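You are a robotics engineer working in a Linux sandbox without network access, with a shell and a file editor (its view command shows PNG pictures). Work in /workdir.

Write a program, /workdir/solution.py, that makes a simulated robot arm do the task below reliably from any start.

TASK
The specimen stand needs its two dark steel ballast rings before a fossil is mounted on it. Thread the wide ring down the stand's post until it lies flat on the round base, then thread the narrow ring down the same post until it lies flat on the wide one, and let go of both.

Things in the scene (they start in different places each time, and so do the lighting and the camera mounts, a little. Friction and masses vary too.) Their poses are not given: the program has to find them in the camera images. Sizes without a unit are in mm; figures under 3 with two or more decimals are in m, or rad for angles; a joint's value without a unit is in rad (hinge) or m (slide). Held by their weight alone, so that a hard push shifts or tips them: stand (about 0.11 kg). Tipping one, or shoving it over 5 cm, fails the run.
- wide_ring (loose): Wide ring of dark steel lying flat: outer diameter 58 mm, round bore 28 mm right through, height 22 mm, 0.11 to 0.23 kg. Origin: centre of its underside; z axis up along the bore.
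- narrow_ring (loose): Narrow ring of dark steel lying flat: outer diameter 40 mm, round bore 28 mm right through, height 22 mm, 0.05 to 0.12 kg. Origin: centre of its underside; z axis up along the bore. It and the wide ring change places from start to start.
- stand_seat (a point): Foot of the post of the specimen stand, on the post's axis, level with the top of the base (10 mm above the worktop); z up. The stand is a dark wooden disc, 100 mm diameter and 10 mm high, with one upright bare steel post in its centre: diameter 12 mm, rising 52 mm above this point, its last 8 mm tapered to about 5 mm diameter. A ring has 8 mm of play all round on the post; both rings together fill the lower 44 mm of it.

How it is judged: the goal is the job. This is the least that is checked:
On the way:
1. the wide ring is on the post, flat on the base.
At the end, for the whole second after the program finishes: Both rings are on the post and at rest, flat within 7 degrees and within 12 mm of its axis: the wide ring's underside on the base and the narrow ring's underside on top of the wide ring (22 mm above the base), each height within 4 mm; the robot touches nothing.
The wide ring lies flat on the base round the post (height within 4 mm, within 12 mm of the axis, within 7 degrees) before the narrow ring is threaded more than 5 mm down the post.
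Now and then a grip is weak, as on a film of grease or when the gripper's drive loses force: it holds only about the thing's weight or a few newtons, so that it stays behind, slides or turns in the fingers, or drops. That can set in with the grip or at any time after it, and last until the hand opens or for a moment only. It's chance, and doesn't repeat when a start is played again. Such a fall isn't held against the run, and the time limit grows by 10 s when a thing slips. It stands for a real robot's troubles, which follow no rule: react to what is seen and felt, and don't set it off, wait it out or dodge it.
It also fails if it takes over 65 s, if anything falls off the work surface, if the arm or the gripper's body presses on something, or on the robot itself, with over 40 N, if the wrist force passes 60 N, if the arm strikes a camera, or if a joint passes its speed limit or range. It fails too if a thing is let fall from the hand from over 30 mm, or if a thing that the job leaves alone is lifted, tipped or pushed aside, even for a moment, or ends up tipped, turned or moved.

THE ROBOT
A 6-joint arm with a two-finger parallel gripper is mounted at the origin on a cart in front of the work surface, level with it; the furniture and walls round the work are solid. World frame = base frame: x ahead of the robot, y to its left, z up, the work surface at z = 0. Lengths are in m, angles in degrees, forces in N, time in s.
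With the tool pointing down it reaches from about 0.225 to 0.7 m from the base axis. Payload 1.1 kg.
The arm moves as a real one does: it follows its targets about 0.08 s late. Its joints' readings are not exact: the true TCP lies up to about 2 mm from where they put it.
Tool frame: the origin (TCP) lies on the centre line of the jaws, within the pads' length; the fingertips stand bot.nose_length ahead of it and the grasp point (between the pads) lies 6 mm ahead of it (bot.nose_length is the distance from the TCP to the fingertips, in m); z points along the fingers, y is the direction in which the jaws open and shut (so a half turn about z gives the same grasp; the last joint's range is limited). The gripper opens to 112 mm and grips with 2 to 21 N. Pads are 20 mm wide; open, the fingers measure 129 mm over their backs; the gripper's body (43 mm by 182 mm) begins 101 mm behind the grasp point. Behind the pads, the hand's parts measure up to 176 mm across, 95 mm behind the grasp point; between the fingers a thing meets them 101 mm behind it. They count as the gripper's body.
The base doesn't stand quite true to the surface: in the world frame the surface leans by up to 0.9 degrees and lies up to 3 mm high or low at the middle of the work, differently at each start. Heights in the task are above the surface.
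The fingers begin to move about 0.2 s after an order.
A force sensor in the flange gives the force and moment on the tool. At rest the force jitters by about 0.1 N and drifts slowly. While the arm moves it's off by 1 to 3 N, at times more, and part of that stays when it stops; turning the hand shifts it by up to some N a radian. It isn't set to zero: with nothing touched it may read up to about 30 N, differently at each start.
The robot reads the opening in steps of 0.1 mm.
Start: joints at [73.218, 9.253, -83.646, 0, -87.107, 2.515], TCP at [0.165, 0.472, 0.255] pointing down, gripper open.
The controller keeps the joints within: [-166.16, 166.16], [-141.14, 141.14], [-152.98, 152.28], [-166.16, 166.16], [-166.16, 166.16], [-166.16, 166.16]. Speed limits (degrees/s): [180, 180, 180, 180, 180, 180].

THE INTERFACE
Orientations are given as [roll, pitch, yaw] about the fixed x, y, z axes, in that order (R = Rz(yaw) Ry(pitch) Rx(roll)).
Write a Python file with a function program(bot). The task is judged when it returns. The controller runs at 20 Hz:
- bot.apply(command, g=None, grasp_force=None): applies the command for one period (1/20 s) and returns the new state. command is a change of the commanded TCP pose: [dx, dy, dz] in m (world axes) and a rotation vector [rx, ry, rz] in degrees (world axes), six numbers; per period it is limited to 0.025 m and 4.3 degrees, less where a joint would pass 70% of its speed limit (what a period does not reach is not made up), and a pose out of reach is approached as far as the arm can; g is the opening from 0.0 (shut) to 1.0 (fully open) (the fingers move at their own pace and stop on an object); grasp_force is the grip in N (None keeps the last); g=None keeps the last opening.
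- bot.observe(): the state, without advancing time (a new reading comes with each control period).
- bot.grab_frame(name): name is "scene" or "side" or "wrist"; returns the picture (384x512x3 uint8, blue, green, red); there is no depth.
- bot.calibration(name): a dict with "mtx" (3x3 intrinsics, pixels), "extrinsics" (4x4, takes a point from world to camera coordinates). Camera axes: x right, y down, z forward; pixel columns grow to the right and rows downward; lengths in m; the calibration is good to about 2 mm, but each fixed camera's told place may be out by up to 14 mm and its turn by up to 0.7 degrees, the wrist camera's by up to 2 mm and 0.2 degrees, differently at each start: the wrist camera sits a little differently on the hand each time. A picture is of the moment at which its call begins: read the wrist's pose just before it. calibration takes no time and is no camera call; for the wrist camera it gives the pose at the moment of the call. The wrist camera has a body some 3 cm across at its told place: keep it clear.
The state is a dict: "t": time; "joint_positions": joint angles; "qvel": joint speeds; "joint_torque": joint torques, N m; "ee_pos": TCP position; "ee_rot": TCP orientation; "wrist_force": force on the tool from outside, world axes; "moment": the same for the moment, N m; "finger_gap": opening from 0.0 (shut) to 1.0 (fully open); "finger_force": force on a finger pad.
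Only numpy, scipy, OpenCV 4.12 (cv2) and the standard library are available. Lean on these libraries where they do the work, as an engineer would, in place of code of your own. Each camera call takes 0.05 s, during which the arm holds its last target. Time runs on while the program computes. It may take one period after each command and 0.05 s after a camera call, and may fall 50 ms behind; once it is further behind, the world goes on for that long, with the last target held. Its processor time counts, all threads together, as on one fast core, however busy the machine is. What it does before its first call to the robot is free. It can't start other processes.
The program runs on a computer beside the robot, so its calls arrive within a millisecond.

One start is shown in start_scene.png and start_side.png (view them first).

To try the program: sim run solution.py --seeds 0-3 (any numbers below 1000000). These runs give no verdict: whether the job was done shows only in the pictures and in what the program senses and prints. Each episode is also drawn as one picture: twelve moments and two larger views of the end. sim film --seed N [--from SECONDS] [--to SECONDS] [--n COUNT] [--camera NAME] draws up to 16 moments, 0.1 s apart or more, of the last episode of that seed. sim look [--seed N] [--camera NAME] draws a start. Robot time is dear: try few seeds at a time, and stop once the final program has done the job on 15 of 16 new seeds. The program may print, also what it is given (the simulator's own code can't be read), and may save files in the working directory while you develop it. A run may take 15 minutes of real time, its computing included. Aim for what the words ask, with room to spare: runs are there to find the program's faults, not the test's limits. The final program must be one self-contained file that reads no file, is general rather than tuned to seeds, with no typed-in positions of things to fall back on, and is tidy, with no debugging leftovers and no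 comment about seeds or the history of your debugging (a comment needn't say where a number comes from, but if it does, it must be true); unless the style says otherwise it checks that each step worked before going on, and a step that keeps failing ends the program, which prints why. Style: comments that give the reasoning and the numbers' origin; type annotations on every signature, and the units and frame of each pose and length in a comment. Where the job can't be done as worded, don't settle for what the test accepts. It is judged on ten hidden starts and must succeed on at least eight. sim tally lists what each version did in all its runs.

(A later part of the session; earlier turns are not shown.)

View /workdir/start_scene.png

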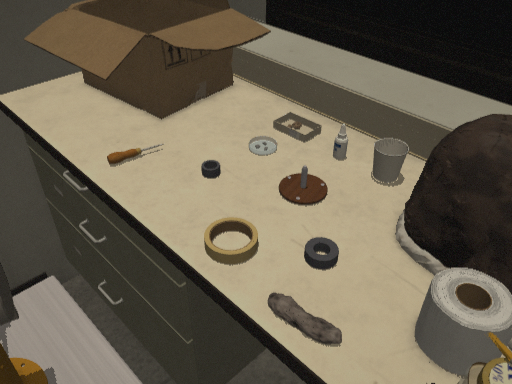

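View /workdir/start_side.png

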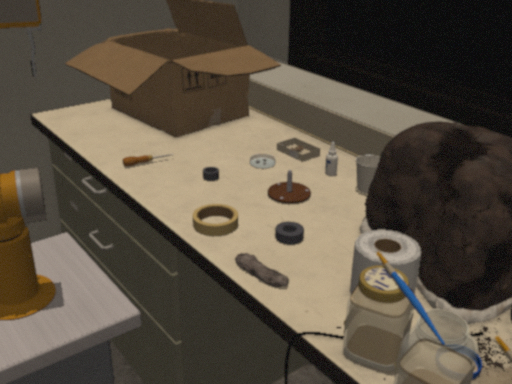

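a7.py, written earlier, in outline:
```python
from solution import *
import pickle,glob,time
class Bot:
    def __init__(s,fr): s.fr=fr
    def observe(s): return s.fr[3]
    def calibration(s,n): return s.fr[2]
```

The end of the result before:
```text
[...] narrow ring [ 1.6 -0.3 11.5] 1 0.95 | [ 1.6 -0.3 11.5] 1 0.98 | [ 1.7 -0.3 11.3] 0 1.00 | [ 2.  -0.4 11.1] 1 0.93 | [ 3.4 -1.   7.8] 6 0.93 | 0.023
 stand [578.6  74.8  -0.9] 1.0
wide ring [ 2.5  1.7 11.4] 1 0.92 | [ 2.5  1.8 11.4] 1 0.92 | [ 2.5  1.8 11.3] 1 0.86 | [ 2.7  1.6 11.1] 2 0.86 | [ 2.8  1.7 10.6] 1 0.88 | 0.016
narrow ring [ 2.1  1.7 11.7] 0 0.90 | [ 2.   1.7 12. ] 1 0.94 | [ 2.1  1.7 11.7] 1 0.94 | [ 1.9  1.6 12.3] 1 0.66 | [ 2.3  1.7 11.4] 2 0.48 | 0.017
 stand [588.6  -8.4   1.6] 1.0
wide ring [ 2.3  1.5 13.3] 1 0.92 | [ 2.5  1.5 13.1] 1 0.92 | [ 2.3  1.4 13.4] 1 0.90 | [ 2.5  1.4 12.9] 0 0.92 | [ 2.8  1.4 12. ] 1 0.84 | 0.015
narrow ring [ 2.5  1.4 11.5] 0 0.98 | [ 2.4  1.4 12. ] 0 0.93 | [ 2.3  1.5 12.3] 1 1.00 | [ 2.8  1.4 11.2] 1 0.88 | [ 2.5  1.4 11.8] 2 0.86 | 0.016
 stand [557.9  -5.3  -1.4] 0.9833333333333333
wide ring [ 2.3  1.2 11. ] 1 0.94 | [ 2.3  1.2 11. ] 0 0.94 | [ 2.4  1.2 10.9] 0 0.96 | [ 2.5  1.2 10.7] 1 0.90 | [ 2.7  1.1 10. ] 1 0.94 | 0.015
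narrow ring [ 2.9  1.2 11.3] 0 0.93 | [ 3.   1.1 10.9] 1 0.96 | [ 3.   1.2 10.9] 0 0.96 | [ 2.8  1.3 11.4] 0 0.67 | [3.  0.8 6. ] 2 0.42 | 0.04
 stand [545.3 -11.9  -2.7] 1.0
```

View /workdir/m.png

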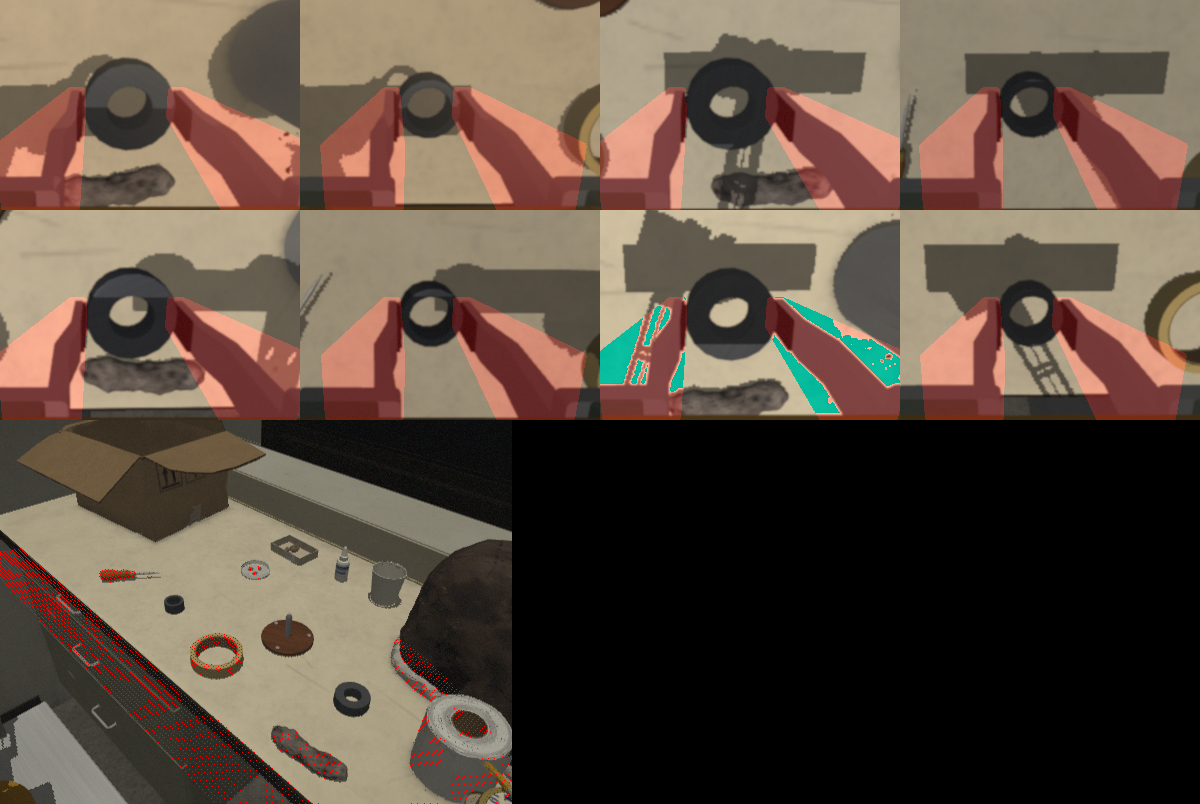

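```bash
cd /workdir; mkdir -p d/old; mv d/r_* d/old; cat solution.py harness.py > dev.py; sim run dev.py --seeds 3-10
```

```text
seed 3: ran (33.72 s, 5.77 s of it while the program computed)
  peaks (forces smoothed over 0.04 s; joint_speed as a share of its limit): {'wrist_N': 5.96, 'joint_speed': 0.27}
  printed:
    wide ring: seated
    Stopped: the narrow ring cannot be found
    d/r_1799224770_5394.pkl
seed 4: ran (29.43 s, 5.28 s of it while the program computed)
  peaks (forces smoothed over 0.04 s; joint_speed as a share of its limit): {'wrist_N': 7.09, 'joint_speed': 0.24}
  printed:
    wide ring: seated
    narrow ring: seated
    d/r_1799224761_8278.pkl
seed 5: ran (39.18 s, 13.33 s of it while the program computed)
  peaks (forces smoothed over 0.04 s; joint_speed as a share of its limit): {'wrist_N': 6.83, 'joint_speed': 0.24}
  printed:
    wide ring: seated
    Stopped: the narrow ring cannot be found
    d/r_1799224776_1707.pkl
seed 6: ran (31.42 s, 3.62 s of it while the program computed)
  peaks (forces smoothed over 0.04 s; joint_speed as a share of its limit): {'wrist_N': 6.68, 'joint_speed': 0.25}
  printed:
    wide ring: seated
    Stopped: the narrow ring cannot be found
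    d/r_1799224765_1516.pkl
seed 7: ran (30.33 s, 1.23 s of it while the program computed)
  peaks (forces smoothed over 0.04 s; joint_speed as a share of its limit): {'wrist_N': 6.21, 'joint_speed': 0.24}
  printed:
    wide ring: seated
    narrow ring: lies awkwardly (tilt 84 degrees), laying it flat
    narrow ring: the fingers shut to 46 mm
    narrow ring: seated
    d/r_1799224819_6209.pkl
seed 8: ran (39.29 s, 12.59 s of it while the program computed)
  peaks (forces smoothed over 0.04 s; joint_speed as a share of its limit): {'wrist_N': 6.95, 'joint_speed': 0.24}
  printed:
    wide ring: seated
    Stopped: the narrow ring cannot be found
    d/r_1799224848_4266.pkl
seed 9: ran (26.77 s, 1.27 s of it while the program computed)
  peaks (forces smoothed over 0.04 s; joint_speed as a share of its limit): {'wrist_N': 8.45, 'joint_speed': 0.27}
  printed:
    wide ring: seated
    narrow ring: seated
    d/r_1799224827_7630.pkl
seed 10: ran (34.76 s, 9.01 s of it while the program computed)
  peaks (forces smoothed over 0.04 s; joint_speed as a share of its limit): {'wrist_N': 6.8, 'joint_speed': 0.25}
  printed:
    wide ring: seated
    Stopped: the narrow ring cannot be found
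    d/r_1799224857_5993.pkl
seed 3 drawn, picture: /workdir/pics/film_19_3.png
seed 4 drawn, picture: /workdir/pics/film_19_4.png
seed 5 drawn, picture: /workdir/pics/film_19_5.png
seed 6 drawn, picture: /workdir/pics/film_19_6.png
seed 7 drawn, picture: /workdir/pics/film_19_7.png
seed 8 drawn, picture: /workdir/pics/film_19_8.png
seed 9 drawn, picture: /workdir/pics/film_19_9.png
seed 10 drawn, picture: /workdir/pics/film_19_10.png
8 run
```

View /workdir/pics/film_19_7.png

```bash
cd /workdir; cat > a8.py <<'E'
from a7 import *
import sys
ims=[]
for f in sorted(glob.glob('d/r_*')):
    D,S=pickle.load(open(f,'rb')); print(f,''.join(d[0][0] for d in D))
    J=Job(Bot(D[0])); b=J.arm.bot
    k=[i for i,d in enumerate(D) if d[0]=='scene'][1]
    rough=J.spots[BASE]; b.fr=D[1]; p=J.arm.look('wrist').search(BASE,patch(rough,.06,.004)); J.spots[BASE]=p.centre-UP*.005; J.scene_error=J.spots[BASE]-rough
    J.locate_stand=lambda: (setattr(b,'fr',D[6]),J.arm.look('wrist'))[1]
    print(J.is_seated(WIDE),J.seated[WIDE].centre*1000,J.spots[BASE]*1000)
    b.fr=D[k]; v=J.arm.look('scene'); base=v.search(BASE, patch(J.spots[BASE] - J.scene_error, 0.02, 0.003), height_sd=0.001); stand=base.centre-UP*.005
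    J.ignore_stand(v,stand); seat=stand+UP*.032
    p=v.search(NARROW,patch(seat,.012,.002),height_sd=.001); print(base.match,(p.centre-seat)*1000,p.match,v.coloured_like(NARROW,p))
    c=v.project(seat).astype(int); im=cv2.resize(D[k][1],None,fx=5,fy=5,interpolation=0)
    _,px,_,u=v.edges(NARROW,p.centre[None],UP,60)
    for q in px[u]: cv2.circle(im,tuple(int(a) for a in (q+.5)*5),1,(0,255,0),-1)
    _,px,_,u=v.edges(BASE,base.centre[None],UP,60)
    for q in px[u]: cv2.circle(im,tuple(int(a) for a in (q+.5)*5),1,(255,255,0),-1)
    ims.append(im[c[1]*5-200:c[1]*5+200,c[0]*5-200:c[0]*5+200])
cv2.imwrite('m.png',np.vstack([np.hstack(ims[:4]),np.hstack(ims[4:8])]))
E
python3 a8.py
```

View /workdir/m.png

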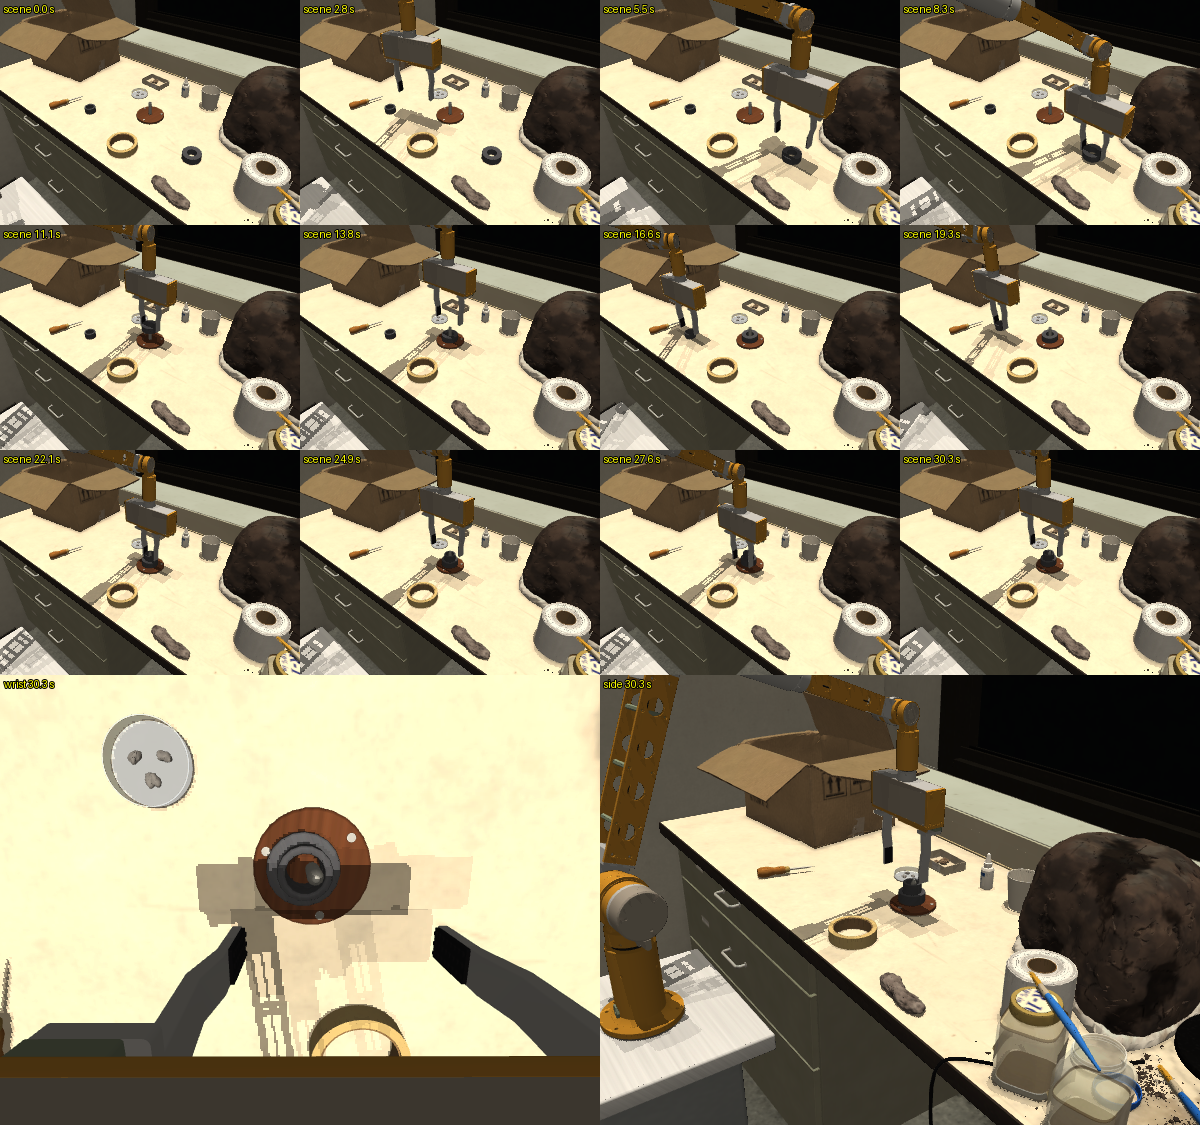

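```text
d/r_1799224761_8278.pkl swwwwwwwwwwws
True [614.2  19.3  23. ] [615.   21.    0.1]
0.0 [-1.2  0.1 11. ] 0.625 True
d/r_1799224765_1516.pkl swwwwwwwwwwwswswwsw
True [582.7   1.5  26.7] [582.2   0.4   2.2]
0.75 [ 1.9  1.7 11. ] 0.5833333333333334 True
d/r_1799224770_5394.pkl swwwwwwwwwwwswswww
True [546.  -10.9  21.5] [545.9 -11.9  -2.6]
0.8363636363636363 [-4.1 -2.6 10.9] 0.0 True
d/r_1799224776_1707.pkl swwwwwwwwwwwswswswsws
True [605.4  56.8  23.2] [605.1  55.8  -2.3]
0.8363636363636363 [-2.4 -1.6 10.8] 0.0 True
d/r_1799224819_6209.pkl swwwwwwwwwwwswws
True [589.1  68.5  26.6] [588.7  67.6   1.2]
0.0 [-1.4 -1.5 10.9] 0.0 True
d/r_1799224827_7630.pkl swwwwwwwwwwws
True [608.6  -6.7  23.3] [609.1  -6.8  -0.6]
0.8333333333333334 [ 0.4  0.7 11. ] 0.6666666666666666 True
d/r_1799224848_4266.pkl swwwwwwwwwwwswswswsws
True [566.2  77.6  24.6] [565.   78.1  -0.5]
0.0 [-1.1 -0.8 11. ] 0.0 True
d/r_1799224857_5993.pkl swwwwwwwwwwwswswswsws
True [615.  -12.7  24.1] [615.  -14.   -1.6]
0.0 [-0.3 -1.2 10.9] 0.0 True
```

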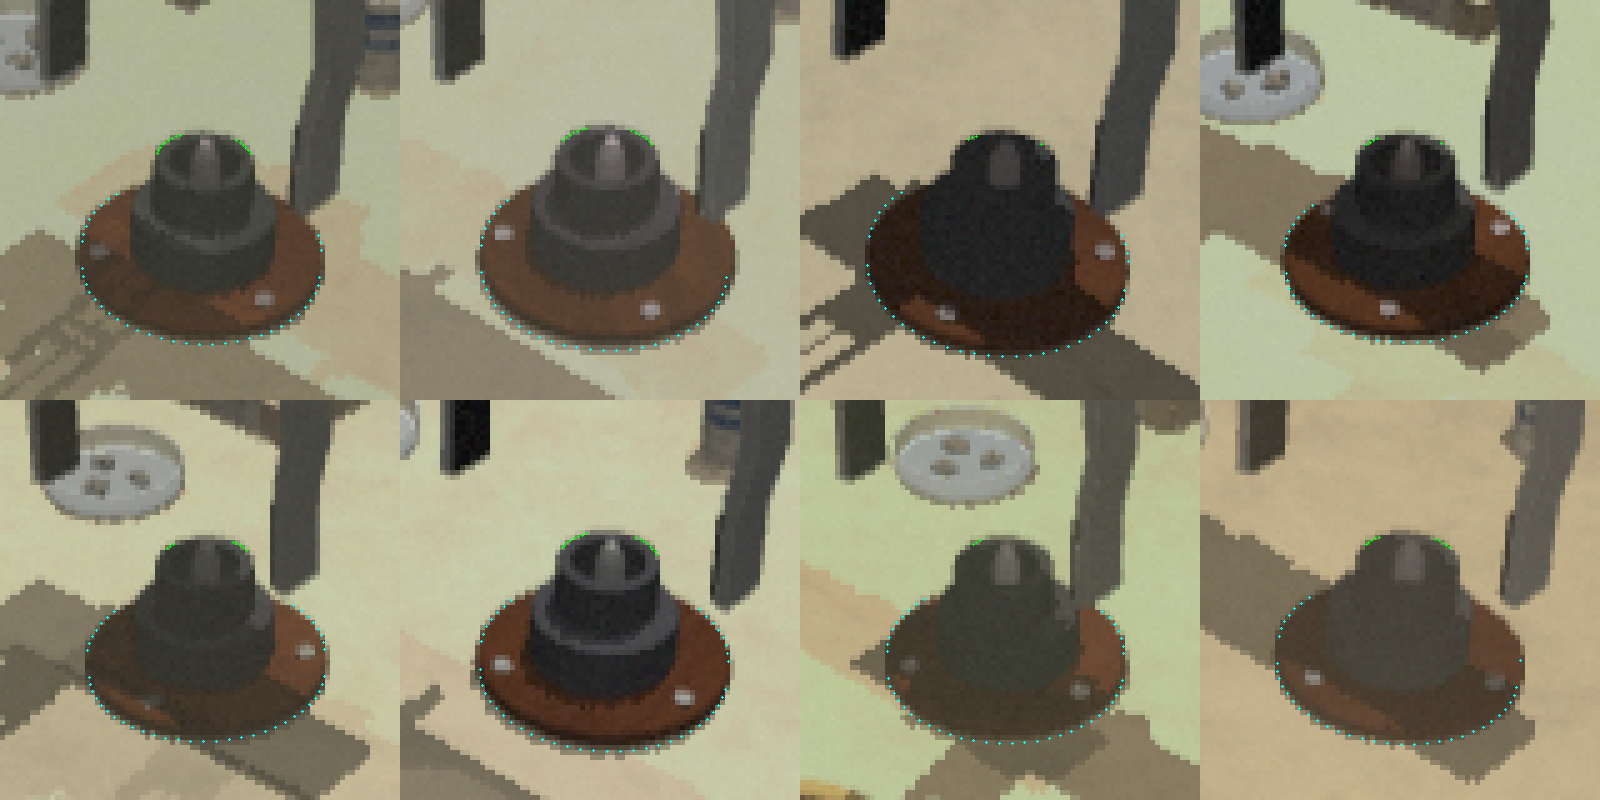

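```bash
cd /workdir; cat > a9.py <<'E'
from a7 import *
ims=[]
for f in sorted(glob.glob('d/r_*')):
    D,S=pickle.load(open(f,'rb'))
    J=Job(Bot(D[0])); b=J.arm.bot
    rough=J.spots[BASE]; b.fr=D[1]; p=J.arm.look('wrist').search(BASE,patch(rough,.06,.004)); J.spots[BASE]=p.centre-UP*.005; J.scene_error=J.spots[BASE]-rough
    J.locate_stand=lambda: (setattr(b,'fr',D[6]),J.arm.look('wrist'))[1]
    J.is_seated(WIDE); k=11
    b.fr=D[k]; v=J.arm.look('wrist'); J.ignore_stand(v,J.spots[BASE]); p=v.search_fallen(NARROW,patch(J.spots[BASE],.08,.004)); print((p.centre-J.spots[BASE])*1000,p.tilt,p.match)
    c=v.project(J.spots[BASE]).astype(int); im=D[k][1].copy(); im[v.usable==0,0]+=30; im=cv2.resize(im,None,fx=3,fy=3,interpolation=0)
    _,px,_,u=v.edges(NARROW,p.centre[None],p.axis,60)
    for q in px[u]: cv2.circle(im,tuple(int(a) for a in (q+.5)*3),1,(0,255,0),-1)
    ims.append(im[c[1]*3-200:c[1]*3+200,c[0]*3-200:c[0]*3+200])
cv2.imwrite('m.png',np.vstack([np.hstack(ims[:4]),np.hstack(ims[4:8])]))
E
python3 a9.py
```

View /workdir/m.png

```text
[-24.7  -5.4  31.1] 87.67415694758837 0.8235294117647058
[-15.5 -22.1  13.7] 0.010757686424858774 0.27586206896551724
[-21.2 -13.1  21.8] 86.58699988626697 0.5882352941176471
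[-14.5  19.9  19.6] 86.14694983771739 0.5666666666666667
[-28.    3.4  21.3] 75.94310064368656 0.6285714285714286
[-23.8  -6.6  31.7] 89.81305353709158 0.7941176470588235
[-25.9  -1.2  13.4] 0.007865720231144997 0.0
[-18.5 -15.5  20.1] 86.09856007426842 0.5333333333333333
```

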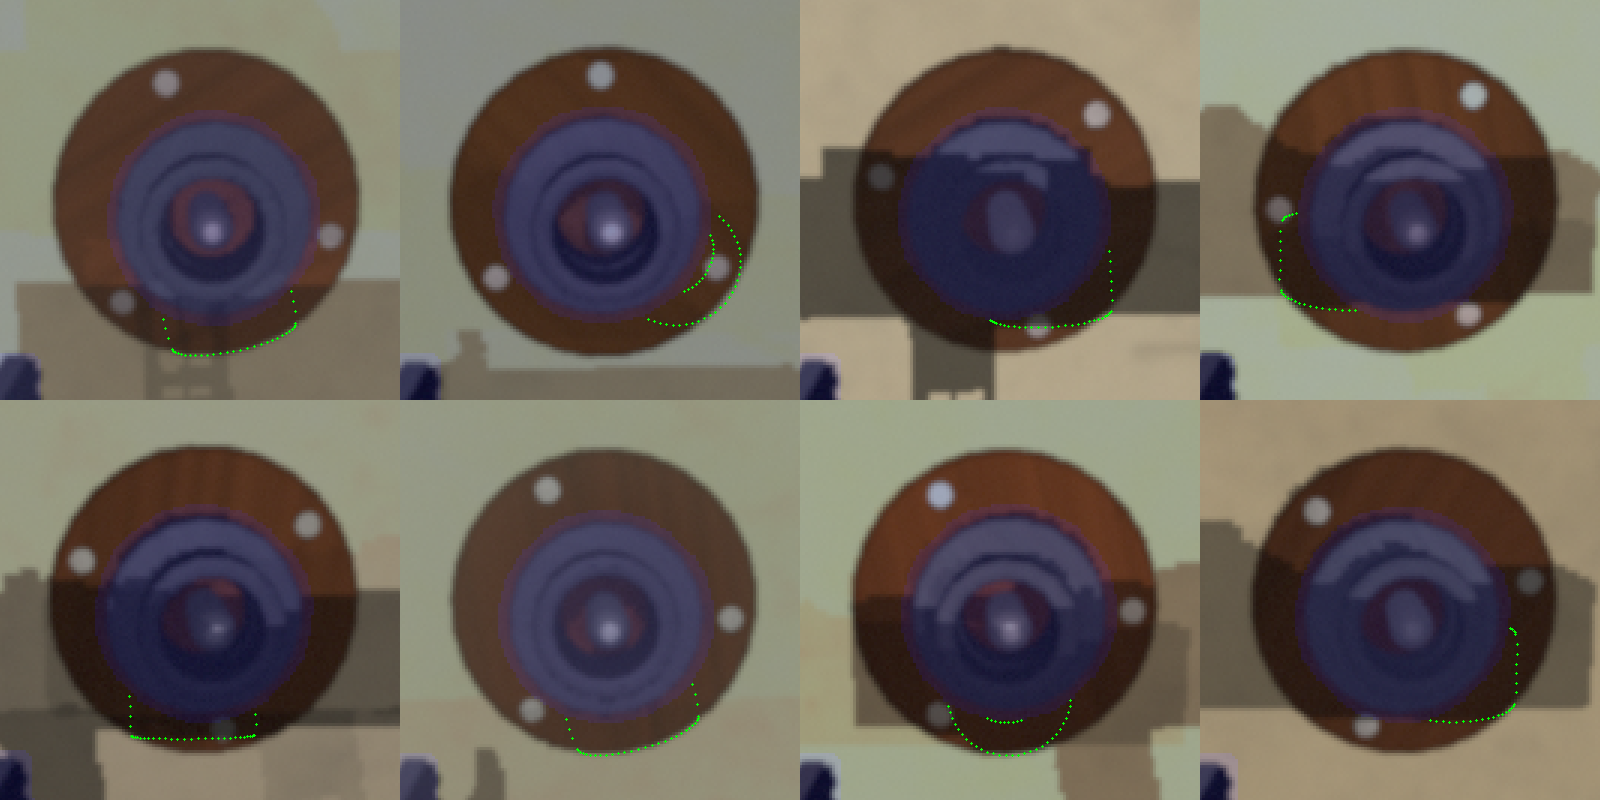

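```bash
cd /workdir; cat > a10.py <<'E'
from a7 import *
np.set_printoptions(precision=2)
def st(v,part,p):
    _,px,n,u=(a[0] for a in v.edges(part,p.centre[None],p.axis,60)); u[-60:]=False
    i=v.sample(v.image,(px-2.5*n)[u][None])[0]; o=v.sample(v.image,(px+3*n)[u][None])[0]
    im=v.image[::8,::8].reshape(-1,3); t=np.median(im[im[:,1]>np.percentile(im[:,1],70)],0)
    if part is BASE: return f'in {np.percentile(i[:,2]/i[:,1],[10,50])} wood {np.percentile((2*i[:,1]-i[:,2]+10)/(2*t[1]-t[2]+10),90):.2f} t {t[2]/t[1]:.2f}'
    return f'in {np.percentile(i[:,2]/i[:,0],[50,90])} out {np.percentile(o[:,2]/o[:,0],10):.2f} t {t[2]/t[0]:.2f}'
for f in sorted(glob.glob('d/r_*'))+sorted(glob.glob('d/old/r_*')):
    D,S=pickle.load(open(f,'rb')); J=Job(Bot(D[0])); v=View(D[0][1],D[0][2])
    print(f[-8:-4],'scene',*[st(v,p,v.search(p,patch(J.spots[p],.01,.002)))+' |' for p in (BASE,WIDE,NARROW)])
    print('     wrist',*[(lambda v:st(v,p,v.search(p,patch(J.spots[p],.04,.004))))(View(D[k][1],D[k][2]))+' |' for p,k in ((BASE,1),(WIDE,2),(NARROW,13 if 'old' in f else 7))])
E
python3 a10.py
```

```text
8278 scene in [1.19 1.34] wood 0.33 t 0.97 | in [1.08 1.12] out 1.14 t 1.16 | in [1.13 1.14] out 1.13 t 1.16 |
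     wrist in [1.42 1.46] wood 0.24 t 0.97 | in [1.03 1.05] out 1.07 t 1.04 | in [1.04 1.05] out 1.07 t 1.04 |
1516 scene in [1.14 1.27] wood 0.47 t 0.99 | in [1.03 1.1 ] out 1.15 t 1.17 | in [1.08 1.12] out 1.15 t 1.17 |
     wrist in [1.53 1.56] wood 0.20 t 0.98 | in [0.97 0.98] out 1.04 t 1.05 | in [0.97 0.98] out 1.06 t 1.05 |
5394 scene in [1.27 1.53] wood 0.37 t 1.07 | in [1.   1.02] out 1.29 t 1.29 | in [0.99 1.02] out 1.28 t 1.29 |
     wrist in [1.47 1.53] wood 0.21 t 1.08 | in [0.99 1.  ] out 1.26 t 1.29 | in [0.99 1.  ] out 1.25 t 1.29 |
1707 scene in [1.23 1.58] wood 0.29 t 0.95 | in [1.07 1.09] out 1.12 t 1.15 | in [1.07 1.08] out 1.13 t 1.15 |
     wrist in [1.51 1.59] wood 0.16 t 0.95 | in [1.04 1.05] out 1.10 t 1.07 | in [1.03 1.05] out 1.14 t 1.07 |
6209 scene in [1.21 1.31] wood 0.35 t 1.01 | in [1.07 1.15] out 1.21 t 1.23 | in [1.16 1.17] out 1.22 t 1.23 |
     wrist in [1.55 1.62] wood 0.16 t 0.99 | in [0.98 1.  ] out 1.18 t 1.16 | in [0.97 0.99] out 1.19 t 1.16 |
7630 scene in [1.38 1.61] wood 0.17 t 1.00 | in [0.97 0.99] out 1.19 t 1.21 | in [0.97 0.99] out 1.20 t 1.21 |
     wrist in [1.29 1.33] wood 0.32 t 0.97 | in [1.04 1.05] out 1.13 t 1.14 | in [1.05 1.06] out 1.15 t 1.15 |
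4266 scene in [1.21 1.36] wood 0.31 t 0.96 | in [1.17 1.21] out 1.23 t 1.24 | in [1.18 1.2 ] out 1.23 t 1.24 |
     wrist in [1.63 1.72] wood 0.13 t 0.96 | in [1.08 1.1 ] out 1.16 t 1.13 | in [1.07 1.08] out 1.42 t 1.13 |
5993 scene in [1.27 1.32] wood 0.37 t 1.10 | in [1.19 1.24] out 1.39 t 1.39 | in [1.26 1.28] out 1.38 t 1.39 |
     wrist in [1.56 1.65] wood 0.17 t 1.11 | in [1.04 1.05] out 1.35 t 1.38 | in [1.04 1.05] out 1.35 t 1.38 |
6628 scene in [1.25 1.55] wood 0.40 t 1.10 | in [1.05 1.07] out 1.42 t 1.42 | in [1.05 1.06] out 1.42 t 1.42 |
     wrist in [1.33 1.37] wood 0.35 t 1.13 | in [1.14 1.21] out 1.38 t 1.40 | in [1.04 1.06] out 1.39 t 1.42 |
6897 scene in [1.12 1.23] wood 0.49 t 1.06 | in [1.11 1.19] out 1.29 t 1.28 | in [1.2  1.22] out 1.28 t 1.28 |
     wrist in [1.43 1.53] wood 0.21 t 1.07 | in [0.97 0.99] out 1.23 t 1.25 | in [1.2 1.2] out 1.28 t 1.28 |
2864 scene in [1.47 1.56] wood 0.21 t 1.08 | in [0.98 0.99] out 1.30 t 1.31 | in [0.97 0.99] out 1.31 t 1.31 |
     wrist in [1.57 1.61] wood 0.19 t 1.09 | in [0.96 0.98] out 1.28 t 1.30 | in [0.98 0.99] out 1.31 t 1.31 |
5394 scene in [1.27 1.53] wood 0.37 t 1.07 | in [1.   1.02] out 1.29 t 1.29 | in [0.99 1.02] out 1.28 t 1.29 |
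     wrist in [1.48 1.58] wood 0.20 t 1.08 | in [0.99 1.01] out 1.26 t 1.29 | in [0.99 1.02] out 1.28 t 1.29 |
```

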